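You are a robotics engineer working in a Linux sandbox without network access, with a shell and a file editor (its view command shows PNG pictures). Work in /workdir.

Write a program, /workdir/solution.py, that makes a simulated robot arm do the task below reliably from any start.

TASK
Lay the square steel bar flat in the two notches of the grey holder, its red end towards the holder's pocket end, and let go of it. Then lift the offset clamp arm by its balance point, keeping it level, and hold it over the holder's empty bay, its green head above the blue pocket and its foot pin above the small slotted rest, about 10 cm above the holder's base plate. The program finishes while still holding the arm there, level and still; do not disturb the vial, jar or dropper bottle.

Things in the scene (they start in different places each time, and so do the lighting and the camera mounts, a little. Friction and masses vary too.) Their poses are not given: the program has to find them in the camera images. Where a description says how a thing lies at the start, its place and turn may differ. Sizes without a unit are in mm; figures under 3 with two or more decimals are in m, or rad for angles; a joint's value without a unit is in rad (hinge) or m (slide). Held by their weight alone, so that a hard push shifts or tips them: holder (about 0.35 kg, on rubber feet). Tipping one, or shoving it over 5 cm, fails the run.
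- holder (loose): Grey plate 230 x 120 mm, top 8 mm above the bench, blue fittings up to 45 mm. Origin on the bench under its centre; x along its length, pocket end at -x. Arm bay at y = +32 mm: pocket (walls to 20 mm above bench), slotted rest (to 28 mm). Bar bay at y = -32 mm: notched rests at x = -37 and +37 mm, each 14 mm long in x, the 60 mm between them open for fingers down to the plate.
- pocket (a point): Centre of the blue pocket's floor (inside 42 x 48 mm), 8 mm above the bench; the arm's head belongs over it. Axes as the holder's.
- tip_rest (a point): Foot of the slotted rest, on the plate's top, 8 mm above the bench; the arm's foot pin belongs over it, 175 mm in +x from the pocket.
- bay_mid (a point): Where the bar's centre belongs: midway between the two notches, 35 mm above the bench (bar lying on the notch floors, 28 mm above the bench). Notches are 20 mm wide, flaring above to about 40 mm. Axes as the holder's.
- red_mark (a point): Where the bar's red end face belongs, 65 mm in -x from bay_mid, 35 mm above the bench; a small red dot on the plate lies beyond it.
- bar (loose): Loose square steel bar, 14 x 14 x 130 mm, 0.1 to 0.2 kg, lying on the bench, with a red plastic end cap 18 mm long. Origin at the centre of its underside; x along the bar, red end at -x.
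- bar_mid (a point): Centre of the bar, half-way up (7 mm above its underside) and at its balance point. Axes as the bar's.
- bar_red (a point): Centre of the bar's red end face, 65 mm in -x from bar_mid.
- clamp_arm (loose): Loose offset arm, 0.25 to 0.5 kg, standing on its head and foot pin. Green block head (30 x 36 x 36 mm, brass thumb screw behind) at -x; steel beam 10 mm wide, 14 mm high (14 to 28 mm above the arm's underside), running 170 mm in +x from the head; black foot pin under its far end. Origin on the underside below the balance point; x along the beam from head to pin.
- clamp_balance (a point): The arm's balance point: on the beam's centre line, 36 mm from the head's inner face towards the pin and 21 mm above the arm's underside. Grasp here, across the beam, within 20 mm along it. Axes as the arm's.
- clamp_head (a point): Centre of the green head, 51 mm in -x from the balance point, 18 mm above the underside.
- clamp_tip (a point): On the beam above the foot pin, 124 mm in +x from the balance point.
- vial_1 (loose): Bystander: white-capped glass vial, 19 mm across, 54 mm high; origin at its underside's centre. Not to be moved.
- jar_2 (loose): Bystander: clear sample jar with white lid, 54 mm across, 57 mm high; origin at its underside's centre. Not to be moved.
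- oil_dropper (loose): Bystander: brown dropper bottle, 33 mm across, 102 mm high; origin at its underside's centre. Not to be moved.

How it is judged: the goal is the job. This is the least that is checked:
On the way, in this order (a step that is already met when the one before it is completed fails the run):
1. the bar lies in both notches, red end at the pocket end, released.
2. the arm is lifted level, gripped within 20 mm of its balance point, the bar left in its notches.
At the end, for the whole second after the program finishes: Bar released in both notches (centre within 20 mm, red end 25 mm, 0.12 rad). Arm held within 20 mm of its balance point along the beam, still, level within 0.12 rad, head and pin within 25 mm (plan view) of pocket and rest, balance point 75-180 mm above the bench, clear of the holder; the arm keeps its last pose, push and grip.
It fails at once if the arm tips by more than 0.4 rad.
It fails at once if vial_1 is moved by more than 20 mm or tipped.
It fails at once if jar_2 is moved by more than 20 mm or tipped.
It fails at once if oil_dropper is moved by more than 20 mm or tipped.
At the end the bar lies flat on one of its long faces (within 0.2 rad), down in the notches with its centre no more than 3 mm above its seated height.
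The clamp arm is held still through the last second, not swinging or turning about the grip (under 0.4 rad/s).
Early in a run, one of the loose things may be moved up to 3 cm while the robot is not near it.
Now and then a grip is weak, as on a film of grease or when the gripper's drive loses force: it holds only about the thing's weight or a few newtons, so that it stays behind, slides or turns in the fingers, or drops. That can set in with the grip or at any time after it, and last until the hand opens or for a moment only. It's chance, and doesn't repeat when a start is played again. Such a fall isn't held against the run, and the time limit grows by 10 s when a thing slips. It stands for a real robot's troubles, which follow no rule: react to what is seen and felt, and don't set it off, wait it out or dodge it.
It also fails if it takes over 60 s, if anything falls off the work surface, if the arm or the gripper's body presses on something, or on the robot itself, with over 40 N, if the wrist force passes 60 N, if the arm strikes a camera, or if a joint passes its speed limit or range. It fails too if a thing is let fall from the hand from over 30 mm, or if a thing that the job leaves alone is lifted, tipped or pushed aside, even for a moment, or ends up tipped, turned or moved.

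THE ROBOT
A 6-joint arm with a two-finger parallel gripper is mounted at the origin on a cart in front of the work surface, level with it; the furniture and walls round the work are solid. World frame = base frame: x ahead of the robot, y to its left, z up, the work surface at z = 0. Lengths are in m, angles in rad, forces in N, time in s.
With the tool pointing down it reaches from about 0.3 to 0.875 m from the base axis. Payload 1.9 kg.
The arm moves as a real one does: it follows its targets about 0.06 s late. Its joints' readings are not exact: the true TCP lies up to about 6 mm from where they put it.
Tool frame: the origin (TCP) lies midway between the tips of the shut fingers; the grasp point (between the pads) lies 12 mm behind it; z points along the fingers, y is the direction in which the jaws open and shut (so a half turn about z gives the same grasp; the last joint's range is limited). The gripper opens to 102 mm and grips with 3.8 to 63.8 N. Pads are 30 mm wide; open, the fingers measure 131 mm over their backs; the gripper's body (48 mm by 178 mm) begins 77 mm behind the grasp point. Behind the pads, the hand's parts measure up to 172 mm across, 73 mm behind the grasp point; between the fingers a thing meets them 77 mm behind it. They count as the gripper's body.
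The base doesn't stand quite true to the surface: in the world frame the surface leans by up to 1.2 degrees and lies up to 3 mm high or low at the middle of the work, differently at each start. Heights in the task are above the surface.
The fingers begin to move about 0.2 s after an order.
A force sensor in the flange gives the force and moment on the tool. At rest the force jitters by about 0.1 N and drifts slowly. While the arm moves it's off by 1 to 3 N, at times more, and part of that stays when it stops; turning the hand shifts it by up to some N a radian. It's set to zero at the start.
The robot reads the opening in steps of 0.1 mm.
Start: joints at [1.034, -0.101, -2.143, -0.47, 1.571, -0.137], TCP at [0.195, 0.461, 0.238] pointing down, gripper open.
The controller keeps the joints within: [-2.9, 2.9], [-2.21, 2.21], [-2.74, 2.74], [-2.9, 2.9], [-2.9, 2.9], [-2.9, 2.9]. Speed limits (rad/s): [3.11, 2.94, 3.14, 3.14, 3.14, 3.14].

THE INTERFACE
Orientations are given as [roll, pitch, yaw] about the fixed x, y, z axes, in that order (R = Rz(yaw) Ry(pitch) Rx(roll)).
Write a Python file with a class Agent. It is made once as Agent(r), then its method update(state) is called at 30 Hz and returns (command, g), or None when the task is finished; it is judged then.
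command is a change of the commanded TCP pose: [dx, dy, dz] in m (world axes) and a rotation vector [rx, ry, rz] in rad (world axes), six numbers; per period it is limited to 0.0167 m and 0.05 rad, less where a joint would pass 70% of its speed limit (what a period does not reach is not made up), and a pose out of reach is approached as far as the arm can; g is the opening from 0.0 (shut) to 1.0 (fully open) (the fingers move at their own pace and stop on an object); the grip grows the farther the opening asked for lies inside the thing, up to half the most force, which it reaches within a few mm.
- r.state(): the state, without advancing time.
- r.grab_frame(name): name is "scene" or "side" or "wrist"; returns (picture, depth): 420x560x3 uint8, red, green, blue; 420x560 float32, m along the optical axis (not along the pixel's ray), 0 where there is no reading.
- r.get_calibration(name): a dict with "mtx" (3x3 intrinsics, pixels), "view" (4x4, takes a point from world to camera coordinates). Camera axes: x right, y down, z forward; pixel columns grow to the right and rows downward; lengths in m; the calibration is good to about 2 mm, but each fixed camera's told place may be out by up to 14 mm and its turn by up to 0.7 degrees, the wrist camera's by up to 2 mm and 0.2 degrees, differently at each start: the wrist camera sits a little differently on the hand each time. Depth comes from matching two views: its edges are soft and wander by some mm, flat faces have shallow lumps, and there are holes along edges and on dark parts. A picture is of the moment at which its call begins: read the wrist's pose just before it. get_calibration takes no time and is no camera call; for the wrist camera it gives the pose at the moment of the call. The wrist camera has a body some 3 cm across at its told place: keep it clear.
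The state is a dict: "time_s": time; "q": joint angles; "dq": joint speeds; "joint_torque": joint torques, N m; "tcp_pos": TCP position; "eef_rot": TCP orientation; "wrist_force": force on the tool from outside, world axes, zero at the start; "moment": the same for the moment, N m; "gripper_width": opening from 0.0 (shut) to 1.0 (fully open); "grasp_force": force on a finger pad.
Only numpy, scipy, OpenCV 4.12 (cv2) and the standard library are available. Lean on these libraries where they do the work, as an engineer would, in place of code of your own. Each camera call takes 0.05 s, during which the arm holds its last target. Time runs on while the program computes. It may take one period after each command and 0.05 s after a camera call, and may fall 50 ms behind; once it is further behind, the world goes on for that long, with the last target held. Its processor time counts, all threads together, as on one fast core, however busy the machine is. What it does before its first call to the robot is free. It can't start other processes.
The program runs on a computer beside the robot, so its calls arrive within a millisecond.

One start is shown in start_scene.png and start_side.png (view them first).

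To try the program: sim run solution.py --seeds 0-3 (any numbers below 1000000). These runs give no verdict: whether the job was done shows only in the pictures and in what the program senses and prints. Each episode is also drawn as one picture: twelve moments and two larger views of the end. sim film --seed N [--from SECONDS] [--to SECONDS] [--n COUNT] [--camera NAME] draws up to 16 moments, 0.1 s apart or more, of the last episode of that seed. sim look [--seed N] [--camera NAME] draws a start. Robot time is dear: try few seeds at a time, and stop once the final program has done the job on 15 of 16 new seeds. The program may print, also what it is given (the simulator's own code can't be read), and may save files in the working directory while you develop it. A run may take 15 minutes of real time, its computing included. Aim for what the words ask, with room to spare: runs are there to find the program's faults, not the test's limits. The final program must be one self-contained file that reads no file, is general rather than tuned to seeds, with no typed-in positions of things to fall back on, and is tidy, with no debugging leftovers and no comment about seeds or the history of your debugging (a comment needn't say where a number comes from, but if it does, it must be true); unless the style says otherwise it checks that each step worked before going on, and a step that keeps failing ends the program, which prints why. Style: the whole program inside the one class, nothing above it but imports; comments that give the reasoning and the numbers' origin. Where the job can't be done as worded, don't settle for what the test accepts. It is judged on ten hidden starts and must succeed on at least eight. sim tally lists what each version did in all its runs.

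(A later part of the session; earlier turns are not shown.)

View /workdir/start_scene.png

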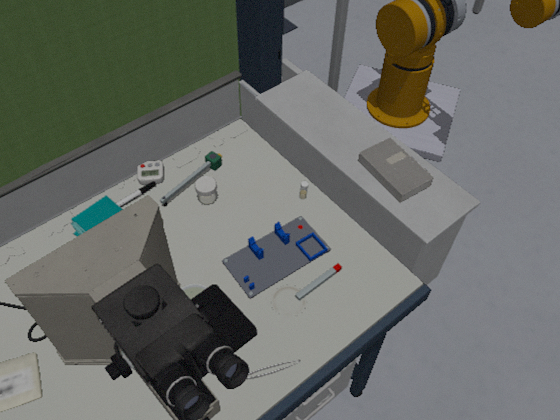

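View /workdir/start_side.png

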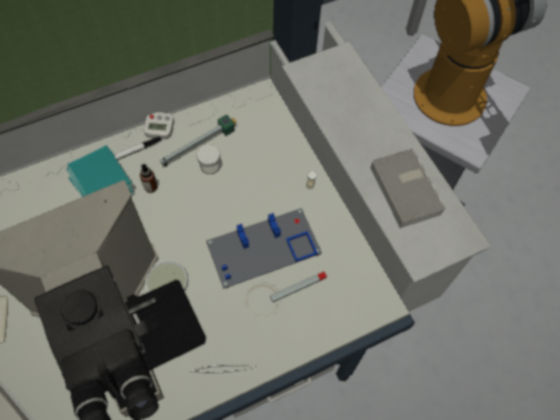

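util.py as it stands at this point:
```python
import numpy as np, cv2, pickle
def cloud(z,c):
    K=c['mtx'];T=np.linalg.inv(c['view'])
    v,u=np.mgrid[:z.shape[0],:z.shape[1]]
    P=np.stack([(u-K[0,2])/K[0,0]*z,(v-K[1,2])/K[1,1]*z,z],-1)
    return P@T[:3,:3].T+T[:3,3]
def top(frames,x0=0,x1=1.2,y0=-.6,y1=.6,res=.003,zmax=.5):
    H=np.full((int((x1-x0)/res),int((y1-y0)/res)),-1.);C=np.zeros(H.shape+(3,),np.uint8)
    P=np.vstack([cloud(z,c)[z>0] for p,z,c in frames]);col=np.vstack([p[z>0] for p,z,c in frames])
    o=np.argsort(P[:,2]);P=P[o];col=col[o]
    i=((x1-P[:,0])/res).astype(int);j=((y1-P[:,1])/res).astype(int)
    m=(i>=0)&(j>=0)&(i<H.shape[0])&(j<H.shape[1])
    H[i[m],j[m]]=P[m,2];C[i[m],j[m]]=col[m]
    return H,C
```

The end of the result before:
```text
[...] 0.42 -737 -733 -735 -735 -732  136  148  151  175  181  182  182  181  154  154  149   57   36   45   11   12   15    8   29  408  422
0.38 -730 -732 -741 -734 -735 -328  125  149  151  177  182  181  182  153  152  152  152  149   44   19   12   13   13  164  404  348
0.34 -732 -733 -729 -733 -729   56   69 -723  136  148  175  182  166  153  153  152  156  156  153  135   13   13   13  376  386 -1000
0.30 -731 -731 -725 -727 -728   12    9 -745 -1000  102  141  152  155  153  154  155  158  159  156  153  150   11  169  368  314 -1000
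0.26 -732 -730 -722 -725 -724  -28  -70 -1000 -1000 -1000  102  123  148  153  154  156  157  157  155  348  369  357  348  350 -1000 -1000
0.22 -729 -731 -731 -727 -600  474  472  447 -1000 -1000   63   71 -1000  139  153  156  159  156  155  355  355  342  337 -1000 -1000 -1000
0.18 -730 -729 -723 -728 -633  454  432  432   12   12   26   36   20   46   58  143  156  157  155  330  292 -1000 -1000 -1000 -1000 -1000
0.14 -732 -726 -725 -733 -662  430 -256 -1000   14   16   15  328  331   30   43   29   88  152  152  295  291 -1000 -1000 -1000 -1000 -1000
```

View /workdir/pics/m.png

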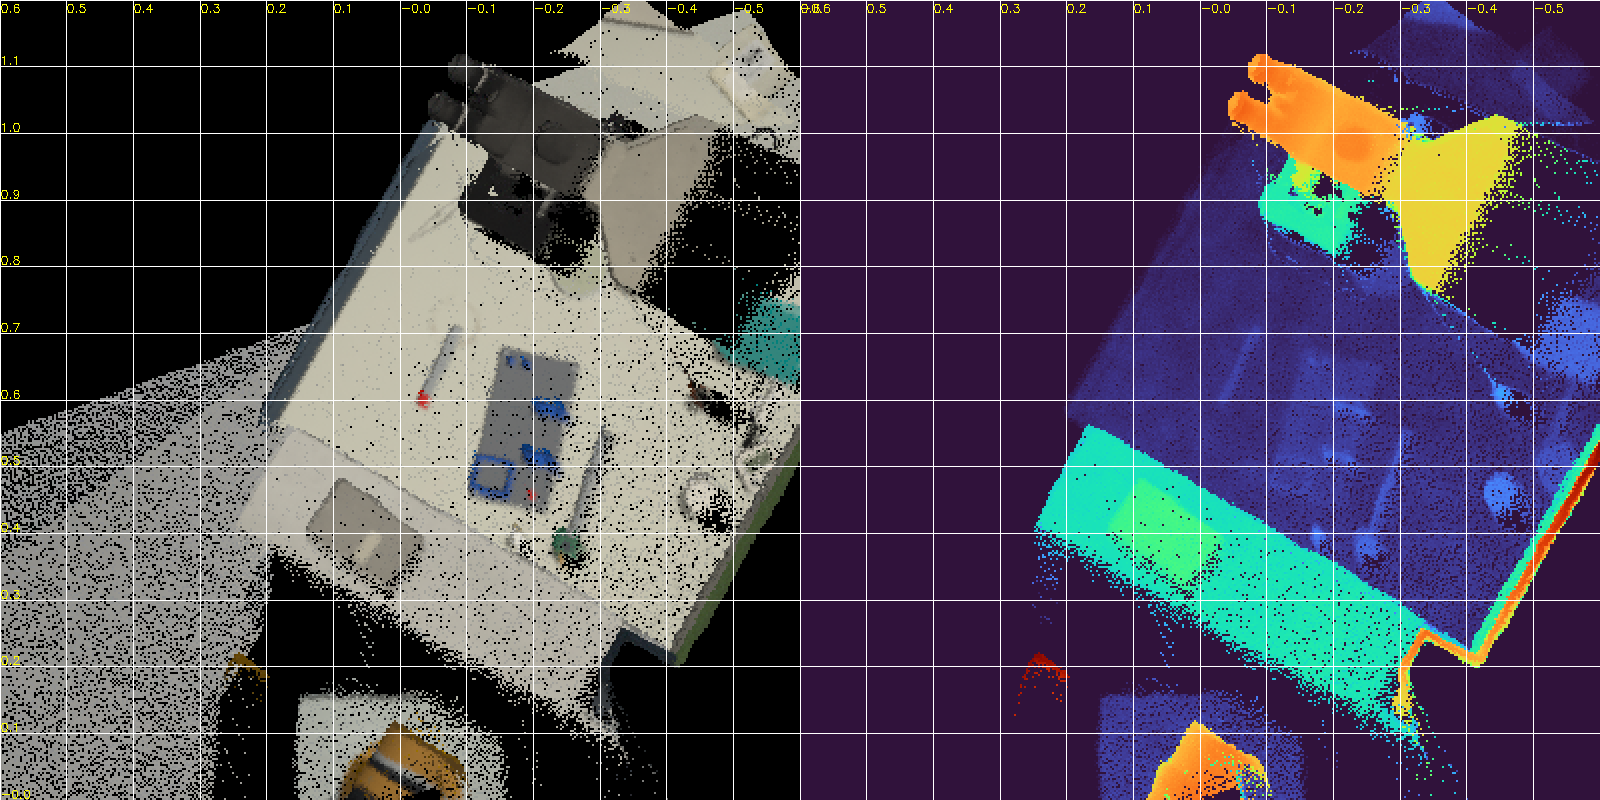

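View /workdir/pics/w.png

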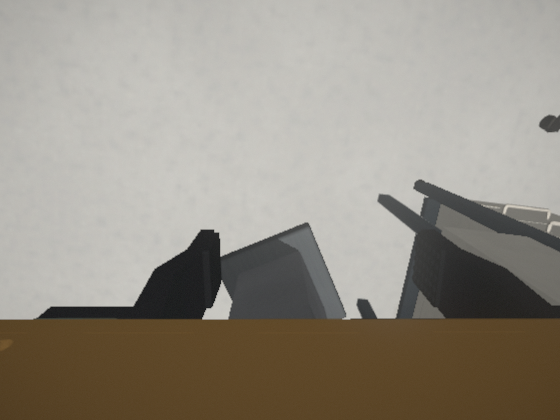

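```bash
cd /workdir; cat > cap2.py <<'E'
import numpy as np, pickle
from scipy.spatial.transform import Rotation as Rot
class Agent:
    def __init__(s,r): s.r=r; s.gen=s.run(); s.g=1.; s.log=[]; s.F=[]
    def update(s,st):
        s.st=st; s.log.append(st)
        c=next(s.gen,None)
        return None if c is None else (c,s.g)
    def move(s,p,yaw,T):
        p0=s.st['tcp_pos'].copy();R0=Rot.from_euler('xyz',s.st['eef_rot'])
        d=np.r_[np.array(p)-p0,(Rot.from_euler('xyz',[np.pi,0,yaw])*R0.inv()).as_rotvec()]
        n=int(T*30);u=np.linspace(0,1,n+1);u=u**3*(10-15*u+6*u*u)
        for k in np.diff(u): yield d*k
        for k in range(10): yield np.zeros(6)
        print(s.st['time_s'],s.st['tcp_pos']-p,s.st['eef_rot'],s.st['q'].round(2),s.st['wrist_force'].round(2))
    def snap(s,n='wrist'):
        c=s.r.get_calibration(n);st=s.r.state();p,z=s.r.grab_frame(n);s.F.append((p,z,c,st))
    def run(s):
        yield from s.move([.25,.42,.30],1.,1.)
        s.g=.45
        yield from s.move([.58,0,.28],-.4,2.5); s.snap()
        yield from s.move([.645,-.055,.10],-.45,1.2); s.snap()
        yield from s.move([.645,-.055,.05],-.45,.7); s.snap()
        yield from s.move([.62,-.12,.16],-.3,1.);s.snap()
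        yield from s.move([.55,-.2,.12],-.2,1.);s.snap();s.snap('scene');s.snap('side')
        yield from s.move([.44,-.265,.14],-.3,1.);s.snap();s.snap('scene');s.snap('side')
        s.g=0
        yield from s.move([.44,-.265,.09],-.3,1.);s.snap()
        pickle.dump((s.F,s.log),open('d/w1.pkl','wb'))
E
sim run cap2.py --seeds 1
python3 -c "
from util import *
F,l=pickle.load(open('d/w1.pkl','rb'))
W=[F[i] for i in (0,1,2,3,4,7,10,8,9)]
im=[f[0][...,::-1] for f in W]
cv2.imwrite('pics/m.png',np.vstack([np.hstack(im[i:i+3]) for i in (0,3,6)]))
im=[cv2.applyColorMap(np.clip((cloud(f[1],f[2])[...,2]+.01)/.07*255,0,255).astype(np.uint8),cv2.COLORMAP_TURBO)*(f[1]>0)[...,None] for f in W]
cv2.imwrite('pics/w.png',np.vstack([np.hstack(im[i:i+3]) for i in (0,3,6)]))
"
```

View /workdir/pics/m.png

View /workdir/pics/w.png

```text
seed 1: ran (13.92 s)
  peaks (forces smoothed over 0.04 s; joint_speed as a share of its limit): {'wrist_N': 1.01, 'joint_speed': 0.27}
  printed:
    1.3333 [0.0002564  0.00032394 0.0005871 ] [ 3.14145633e+00 -1.40296381e-03  9.99846332e-01] [ 0.89 -0.21 -2.05 -0.27  1.57 -0.11] [-0.89 -0.02  0.28]
    4.1667 [-0.00010118  0.00046016  0.00029859] [-3.14157338e+00 -4.66052607e-04 -3.99243218e-01] [-0.12  0.08 -1.84 -0.35  1.57  0.28] [-7.79  1.74 -0.53]
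    5.75 [ 0.00048438 -0.00084695  0.00113154] [-3.14119279e+00 -1.93666632e-03 -4.51218416e-01] [-0.19  0.53 -1.83 -0.79  1.57  0.26] [-7.62  1.65 -0.29]
    6.8333 [-0.00013244  0.00041691 -0.00072555] [ 3.14137648e+00  1.13333122e-03 -4.49373773e-01] [-0.19  0.64 -1.84 -0.91  1.57  0.26] [-7.41  1.36 -0.11]
    8.2167 [-6.60589882e-04  6.37880665e-06 -1.73580244e-03] [ 3.14147733e+00  2.98387322e-03 -3.00256233e-01] [-0.3   0.38 -1.85 -0.65  1.57  0.  ] [-6.68  1.1  -0.01]
    9.6 [0.00042952 0.00010283 0.00103213] [ 3.14129924e+00 -1.69084768e-03 -1.99505862e-01] [-0.47  0.35 -2.03 -0.81  1.57 -0.27] [-6.2   0.69  0.16]
    11.0833 [ 3.87257687e-05  2.73177583e-04 -4.12029910e-04] [-3.14099155e+00  4.81709076e-04 -2.99741998e-01] [-0.68  0.14 -2.24 -0.81  1.57 -0.38] [-6.78  0.98  0.48]
    12.5667 [ 3.79028891e-05 -3.18269806e-04  5.56792807e-04] [ 3.14099378e+00 -8.71344064e-04 -3.00356911e-01] [-0.68  0.28 -2.27 -0.98  1.57 -0.38] [-6.88  0.8   0.5 ]
seed 1 drawn, picture: /workdir/pics/film_2_1.png
1 run
```

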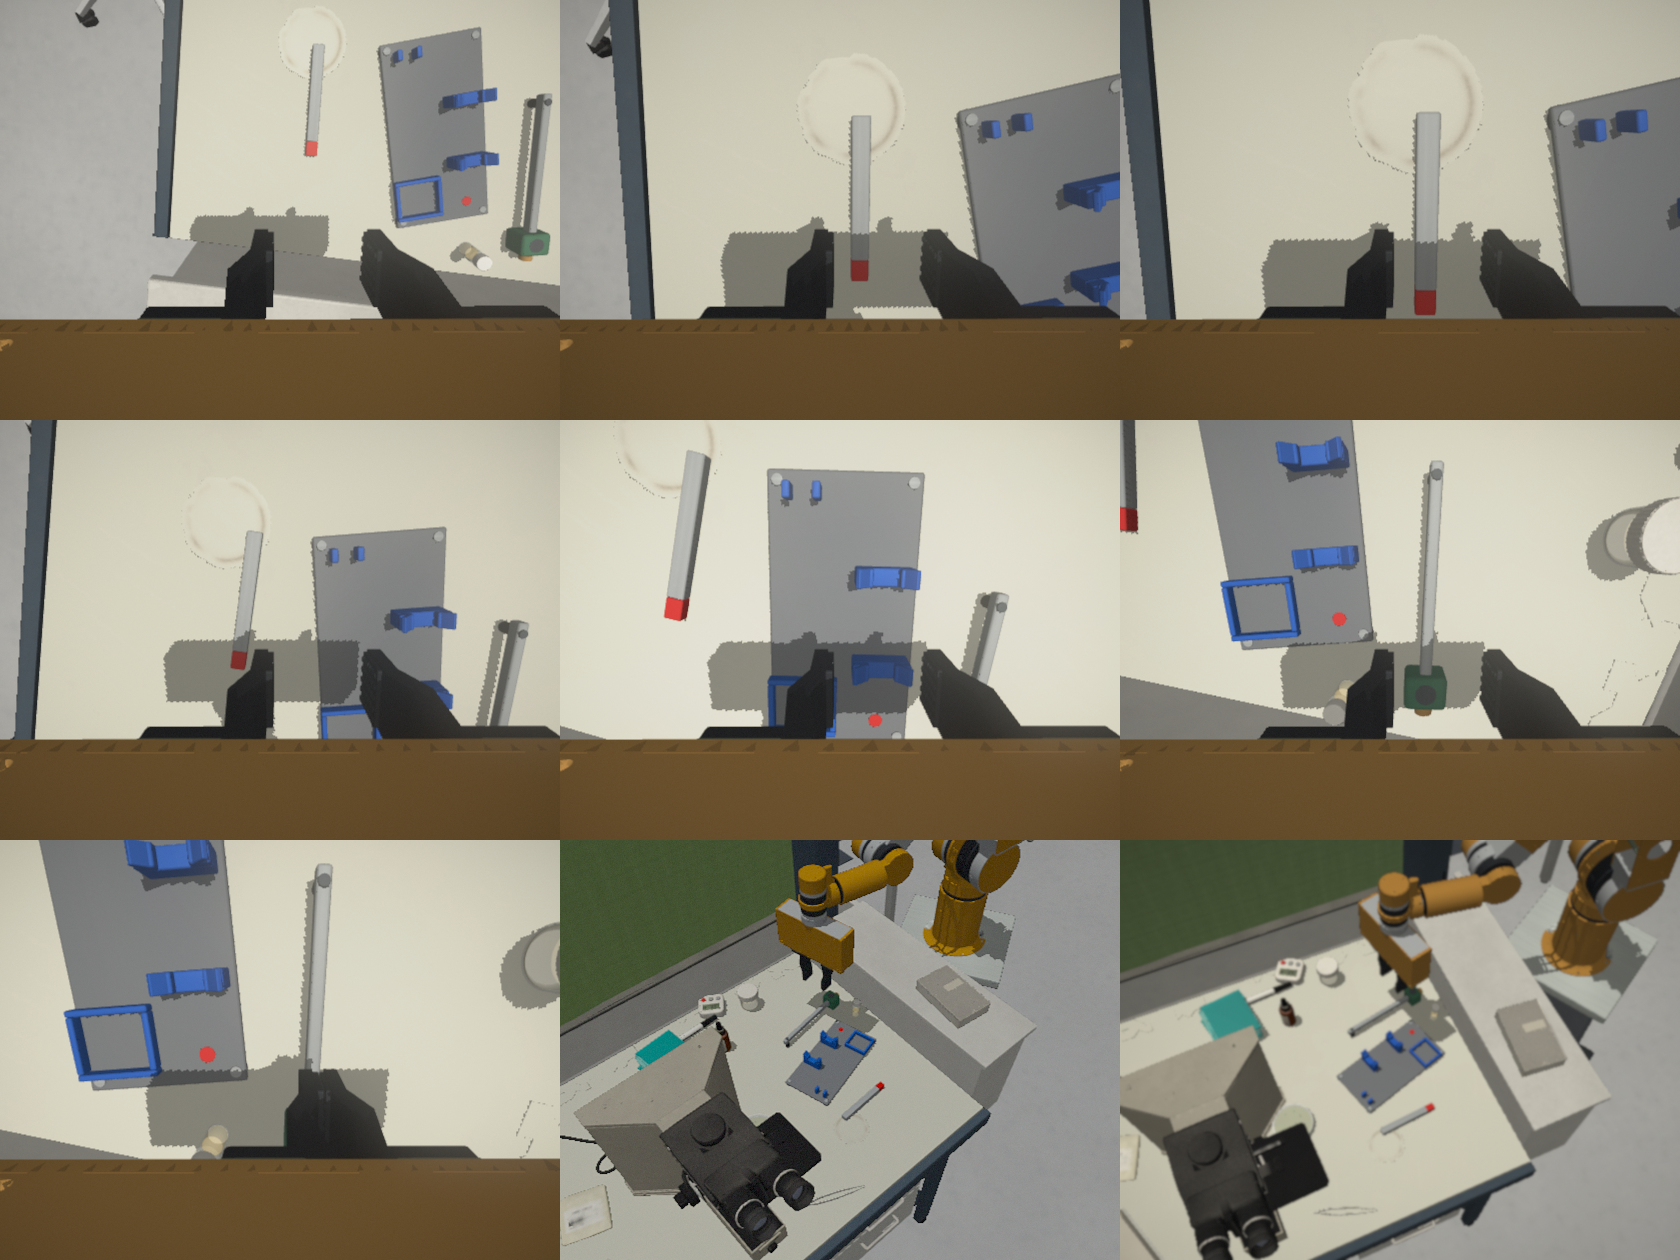

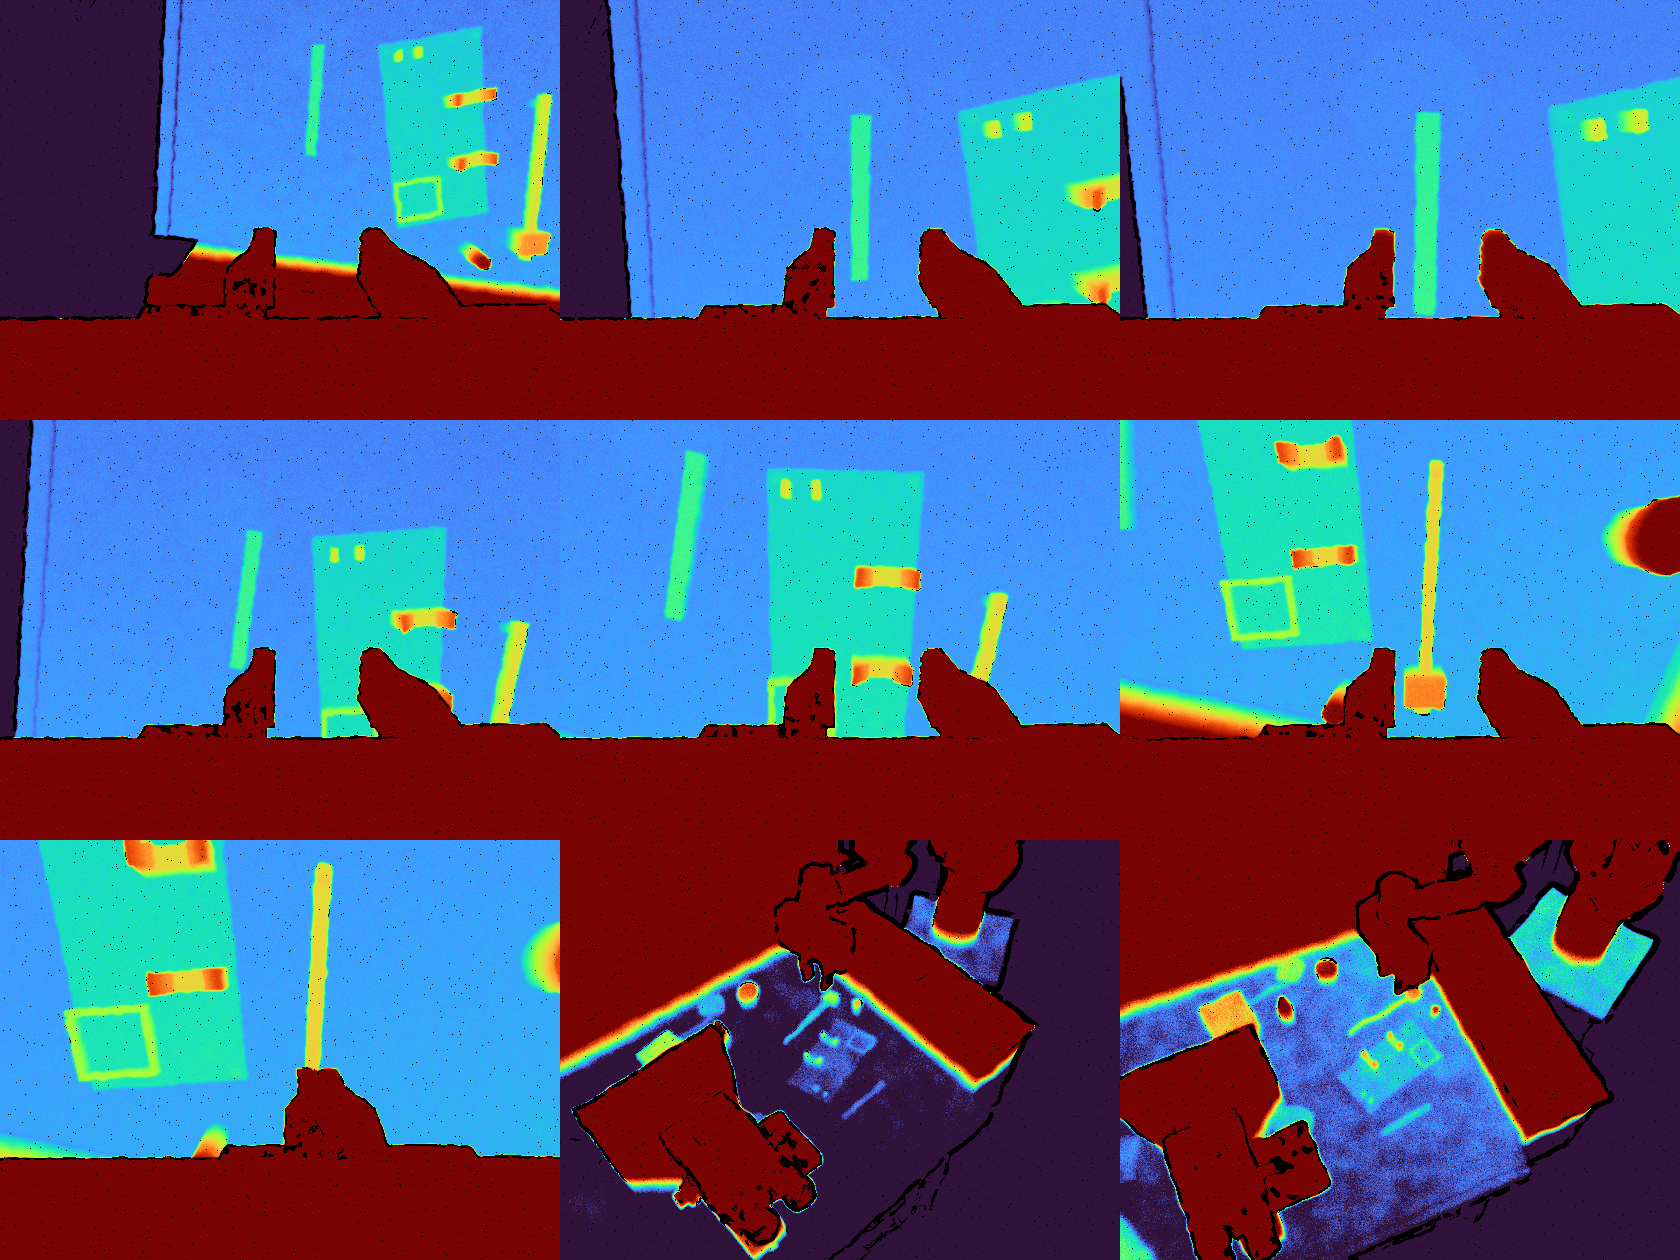

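```bash
cd /workdir; for s in $(seq 10 39); do sim look --seed $s --camera side >/dev/null; done; ls pics | head -50; python3 -c "
import cv2,numpy as np,glob
fs=[sorted(glob.glob(f'pics/look_{i}[._]*'))[0] for i in range(10,40)]
im=[cv2.imread(f)[60:370,100:420] for f in fs]
cv2.imwrite('pics/m.png',np.vstack([np.hstack(im[i:i+6]) for i in range(0,30,6)]))"
python3 -c "
from util import *
from scipy.spatial.transform import Rotation as R
F,l=pickle.load(open('d/w1.pkl','rb'))
for i in (0,1,2,3,4,7,10):
  p,z,c,st=F[i];P=cloud(z,c)
  Rt=R.from_euler('xyz',st['eef_rot']).as_matrix()
  m=(z>0)&(abs(P[...,2])<.012)&(p.min(-1)>150)
  Q=P[m]
  for k in range(4):
    a=np.linalg.lstsq(np.c_[Q[:,0]-.55,Q[:,1]+.15,np.ones(len(Q))],Q[:,2],rcond=None)[0];r=Q[:,2]-np.c_[Q[:,0]-.55,Q[:,1]+.15,np.ones(len(Q))]@a;Q=Q[abs(r)<2*r.std()]
  print(i,a.round(4),r.std().round(5),((np.linalg.inv(c['view'])[:3,3]-st['tcp_pos'])@Rt).round(4))
  T=(P-st['tcp_pos'])@Rt
  f=(z>0)&(T[...,2]<.003)&(T[...,2]>-.025)&(abs(T[...,1])<.06)&(abs(T[...,0])<.03)
  print('   finger',[np.percentile(T[f&(s*T[...,1]>0)],[1,50,99],axis=0).round(4).T.tolist() for s in (1,-1)],st['gripper_width']*.051)
H,C=top([F[i][:3] for i in (4,7)],.33,.73,-.36,-.0,.001)
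h=cv2.applyColorMap(np.clip((H+.005)/.06*255,0,255).astype(np.uint8),cv2.COLORMAP_TURBO)
cv2.imwrite('pics/w.png',cv2.resize(np.hstack([C[...,::-1],h]),None,fx=2.4,fy=2.4,interpolation=0))
"
```

View /workdir/pics/m.png

View /workdir/pics/w.png

```text
film_2_1.png
look_1.png
look_10.png
look_11.png
look_12.png
look_13.png
look_14.png
look_15.png
look_16.png
look_17.png
look_18.png
look_19.png
look_2.png
look_20.png
look_21.png
look_22.png
look_23.png
look_24.png
look_25.png
look_26.png
look_27.png
look_28.png
look_29.png
look_3.png
look_30.png
look_31.png
look_32.png
look_33.png
look_34.png
look_35.png
look_36.png
look_4.png
look_5.png
look_6.png
look_7.png
look_8.png
look_9.png
m.png
w.png
0 [-0.01    0.0041  0.0031] 0.00073 [ 0.0701 -0.0197 -0.1709]
   finger [[[-0.0192, 0.0056, 0.0142], [0.0215, 0.0225, 0.0504], [-0.0248, -0.0157, 0.0015]], [[-0.0189, 0.0133, 0.0148], [-0.0362, -0.0269, -0.0238], [-0.0249, -0.0157, 0.0017]]] 0.022930492349941156
1 [-0.0101  0.0037  0.0034] 0.00059 [ 0.0701 -0.0197 -0.1709]
   finger [[[-0.0234, 0.0055, 0.0144], [0.0214, 0.0226, 0.0368], [-0.0249, -0.0153, 0.0005]], [[-0.0235, 0.0134, 0.0147], [-0.0463, -0.0274, -0.0239], [-0.0247, -0.0152, 0.0022]]] 0.022930492349941156
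2 [-0.0098  0.0035  0.0034] 0.00056 [ 0.0701 -0.0197 -0.1709]
   finger [[[-0.0207, 0.0056, 0.0142], [0.0215, 0.0226, 0.0456], [-0.0248, -0.0149, 0.0026]], [[-0.0256, 0.0132, 0.0147], [-0.0464, -0.0271, -0.0234], [-0.0248, -0.0153, 0.0021]]] 0.022930492349941156
3 [-0.0099  0.0029  0.0038] 0.00062 [ 0.0701 -0.0197 -0.1709]
   finger [[[-0.0234, 0.0057, 0.0145], [0.0217, 0.0227, 0.0506], [-0.0249, -0.0153, 0.0012]], [[-0.0247, 0.0133, 0.0146], [-0.0454, -0.0273, -0.0237], [-0.0247, -0.0151, 0.0013]]] 0.022930492349941156
4 [-0.0094  0.0015  0.0041] 0.00059 [ 0.0701 -0.0197 -0.1709]
   finger [[[-0.0227, 0.0057, 0.0144], [0.0215, 0.0226, 0.0474], [-0.0248, -0.0155, 0.0015]], [[-0.0203, 0.0133, 0.0146], [-0.0451, -0.0271, -0.0236], [-0.0248, -0.0156, 0.0015]]] 0.022930492349941156
7 [-0.0101 -0.0003  0.0044] 0.0006 [ 0.0701 -0.0197 -0.1709]
   finger [[[-0.0201, 0.0059, 0.0145], [0.0215, 0.0226, 0.0372], [-0.0249, -0.0154, 0.0015]], [[-0.0248, 0.0135, 0.0149], [-0.0408, -0.0274, -0.0238], [-0.0249, -0.0148, 0.0017]]] 0.022930492349941156
10 [-0.0099 -0.0001  0.0044] 0.00056 [ 0.0701 -0.0197 -0.1709]
   finger [[[0.0053, 0.0136, 0.0147], [0.0002, 0.0041, 0.0158], [-0.0244, -0.0147, 0.0009]], [[-0.0042, 0.0135, 0.0144], [-0.0173, -0.006, -0.0], [-0.0246, -0.015, 0.0009]]] 0.00022208709297763827
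Traceback (most recent call last):
  File "<string>", line 3, in <module>
    fs=[sorted(glob.glob(f'pics/look_{i}[._]*'))[0] for i in range(10,40)]
        ~~~~~~~~~~~~~~~~~~~~~~~~~~~~~~~~~~~~~~~~^^^
IndexError: list index out of range
```

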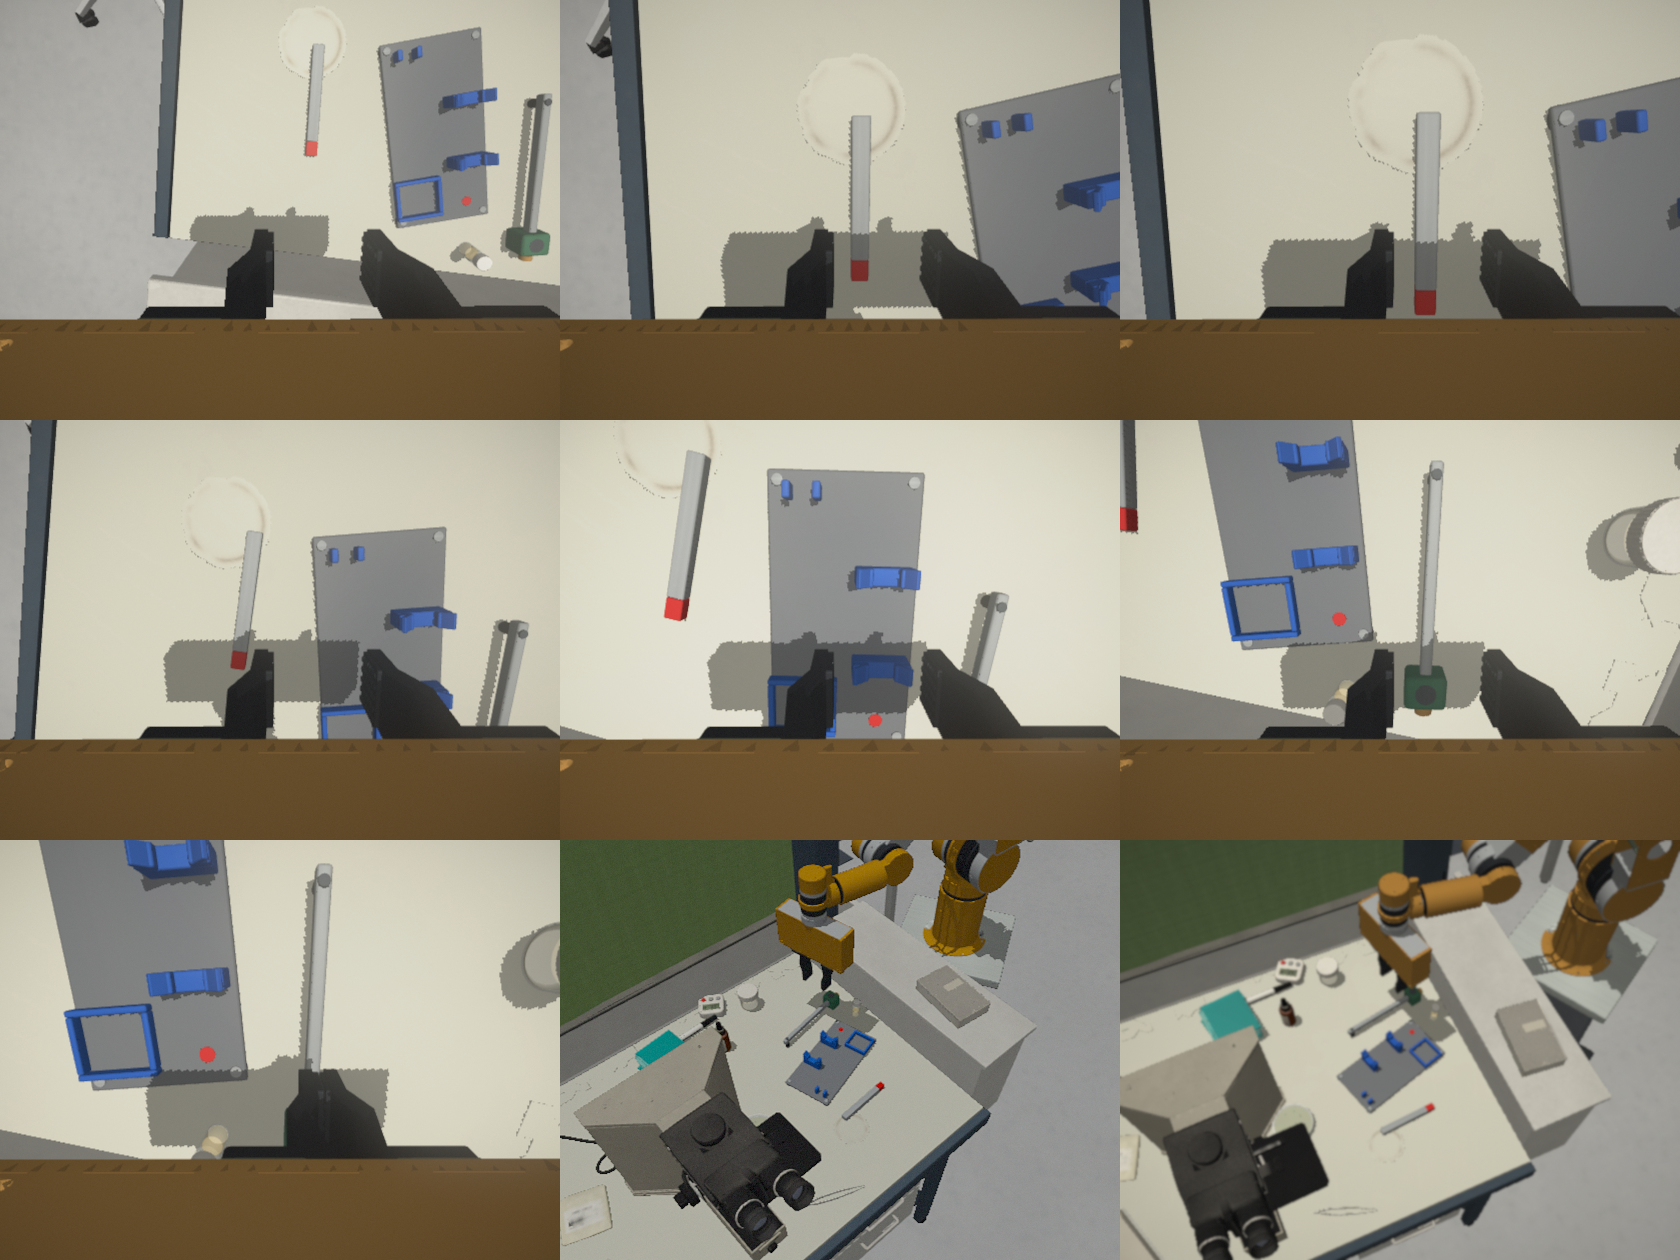

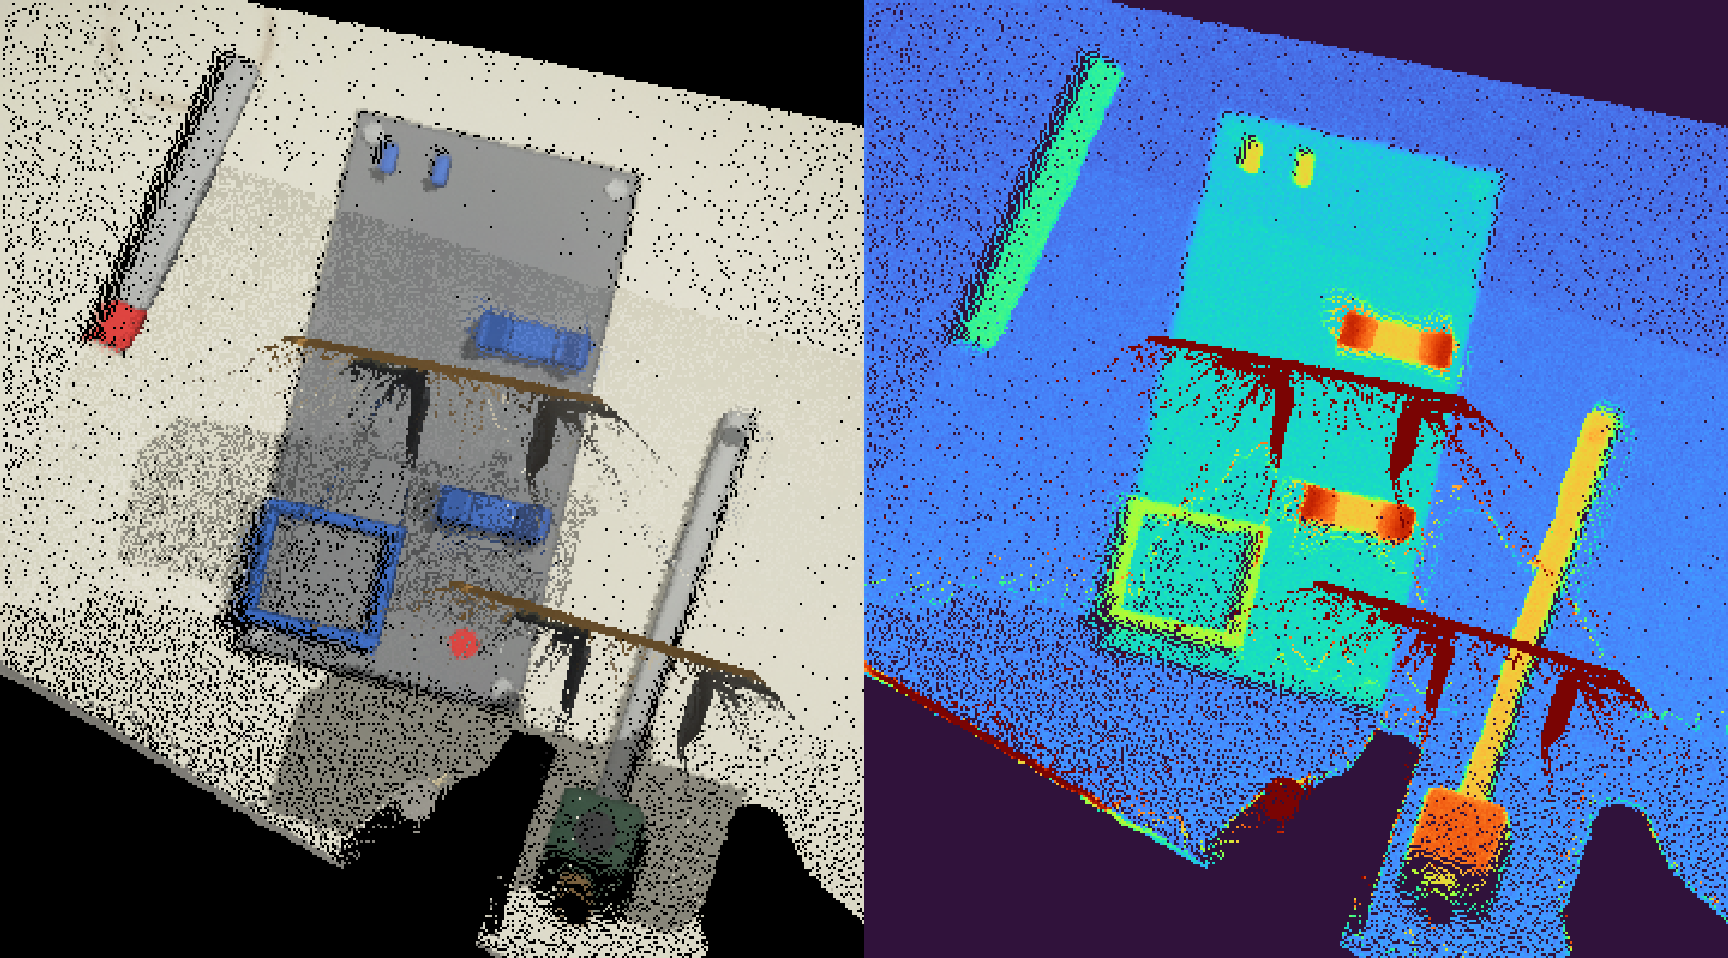

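```bash
cd /workdir; python3 -c "
import cv2,numpy as np,glob
im=[cv2.imread(f'pics/look_{i}.png')[60:370,100:420] for i in range(7,37)]
cv2.imwrite('pics/m.png',np.vstack([np.hstack(im[i:i+6]) for i in range(0,30,6)]))"
python3 -c "
from util import *
F,l=pickle.load(open('d/w1.pkl','rb'))
d=pickle.load(open('d/cap_0.pkl','rb'))
for n,f in [('scene',d['scene']),('side',d['side']),('w0',F[0]),('w4',F[4]),('w7',F[7])]:
  hsv=cv2.cvtColor(f[0],cv2.COLOR_RGB2HSV);P=cloud(f[1],f[2])
  for name,m in dict(blue=(hsv[...,0]>100)&(hsv[...,0]<125)&(hsv[...,1]>100),red=((hsv[...,0]<8)|(hsv[...,0]>170))&(hsv[...,1]>100),green=(hsv[...,0]>55)&(hsv[...,0]<95)&(hsv[...,1]>50)).items():
    m=m&(f[1]>0)&(abs(P[...,2]-.02)<.05)
    k,lab=cv2.connectedComponents(m.astype(np.uint8))
    for j in range(1,k):
      if (lab==j).sum()>12: print(n,name,(lab==j).sum(),np.median(P[lab==j],0).round(3),np.percentile(hsv[lab==j],[10,50,90],axis=0).T.astype(int).tolist())
"
```

View /workdir/pics/m.png

```text
scene blue 262 [ 0.492 -0.137  0.   ] [[106, 108, 110], [120, 217, 248], [93, 132, 163]]
scene blue 174 [ 0.524 -0.206  0.011] [[106, 107, 110], [190, 228, 255], [94, 109, 161]]
scene blue 188 [ 0.598 -0.222  0.013] [[106, 107, 109], [171, 229, 255], [91, 111, 161]]
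scene blue 29 [ 0.663 -0.185  0.001] [[106, 108, 110], [118, 201, 243], [78, 105, 164]]
scene blue 28 [ 0.669 -0.163  0.003] [[106, 108, 110], [145, 206, 239], [81, 114, 157]]
scene red 15 [ 0.465 -0.194 -0.002] [[0, 1, 178], [111, 215, 255], [136, 170, 180]]
scene red 44 [ 0.609 -0.03  -0.   ] [[0, 2, 4], [123, 250, 255], [105, 173, 179]]
scene green 168 [ 0.397 -0.242  0.018] [[71, 74, 77], [80, 124, 150], [52, 74, 108]]
scene green 751 [ 0.694 -0.587  0.023] [[86, 89, 89], [96, 247, 255], [126, 130, 144]]
side blue 161 [ 0.514 -0.208  0.027] [[109, 110, 111], [128, 186, 194], [90, 129, 158]]
side blue 243 [ 0.485 -0.138  0.015] [[110, 110, 111], [117, 153, 171], [112, 135, 146]]
side blue 161 [ 0.587 -0.223  0.028] [[109, 110, 111], [121, 187, 194], [89, 130, 162]]
side blue 21 [ 0.654 -0.188  0.015] [[110, 110, 112], [113, 150, 182], [87, 125, 146]]
side blue 23 [ 0.66  -0.167  0.016] [[110, 110, 111], [110, 131, 177], [82, 125, 144]]
side red 17 [ 0.455 -0.198  0.007] [[0, 1, 1], [119, 154, 184], [152, 170, 182]]
side red 51 [ 0.6   -0.035  0.009] [[1, 1, 4], [112, 168, 200], [139, 188, 194]]
side green 156 [ 0.384 -0.244  0.032] [[66, 71, 72], [62, 92, 105], [55, 94, 108]]
side green 1747 [ 0.688 -0.563  0.038] [[84, 87, 87], [93, 156, 158], [131, 134, 149]]
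w0 blue 48 [ 0.658 -0.181  0.029] [[110, 111, 111], [113, 134, 137], [138, 175, 184]]
w0 blue 44 [ 0.662 -0.16   0.029] [[110, 111, 111], [110, 130, 133], [148, 183, 187]]
w0 blue 159 [ 0.583 -0.235  0.04 ] [[111, 111, 112], [117, 122, 136], [136, 139, 167]]
w0 blue 310 [ 0.588 -0.215  0.032] [[110, 111, 111], [111, 143, 146], [122, 167, 179]]
w0 blue 156 [ 0.511 -0.219  0.041] [[111, 111, 112], [114, 120, 132], [137, 141, 166]]
w0 blue 319 [ 0.518 -0.197  0.032] [[111, 111, 112], [107, 141, 145], [108, 161, 180]]
w0 blue 562 [ 0.492 -0.134  0.023] [[111, 111, 112], [111, 135, 144], [140, 175, 186]]
w0 red 155 [ 0.602 -0.029  0.016] [[2, 2, 3], [123, 145, 146], [179, 216, 218]]
w0 red 62 [ 0.46  -0.19   0.013] [[1, 1, 1], [125, 155, 157], [180, 205, 206]]
w0 green 355 [ 0.385 -0.243  0.04 ] [[65, 67, 68], [54, 62, 64], [116, 127, 130]]
w4 blue 131 [ 0.664 -0.163  0.031] [[110, 111, 111], [107, 134, 137], [153, 196, 206]]
w4 blue 139 [ 0.659 -0.184  0.031] [[110, 111, 112], [110, 136, 139], [141, 193, 207]]
w4 blue 1230 [ 0.588 -0.222  0.038] [[110, 111, 111], [120, 145, 150], [147, 176, 206]]
w4 blue 1488 [ 0.519 -0.206  0.034] [[110, 110, 111], [120, 138, 152], [96, 109, 119]]
w4 blue 520 [ 0.513 -0.112  0.024] [[109, 109, 110], [135, 164, 169], [88, 111, 119]]
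w4 blue 175 [ 0.481 -0.161  0.025] [[109, 110, 110], [120, 161, 174], [94, 115, 199]]
w4 red 461 [ 0.594 -0.052  0.017] [[1, 1, 2], [164, 181, 183], [107, 221, 222]]
w4 red 137 [ 0.462 -0.193  0.014] [[1, 1, 1], [131, 180, 181], [184, 221, 222]]
w7 blue 1569 [ 0.587 -0.218  0.037] [[110, 110, 111], [113, 151, 158], [91, 157, 189]]
w7 blue 1133 [ 0.516 -0.203  0.04 ] [[110, 110, 111], [132, 156, 162], [142, 169, 194]]
w7 blue 1860 [ 0.492 -0.132  0.024] [[109, 110, 110], [142, 169, 174], [95, 170, 192]]
w7 red 384 [ 0.593 -0.056  0.014] [[0, 1, 2], [167, 179, 185], [92, 98, 202]]
w7 red 150 [ 0.462 -0.193  0.014] [[1, 1, 1], [124, 174, 176], [181, 218, 218]]
w7 green 1086 [ 0.39  -0.246  0.041] [[66, 68, 70], [55, 65, 74], [71, 82, 86]]
```

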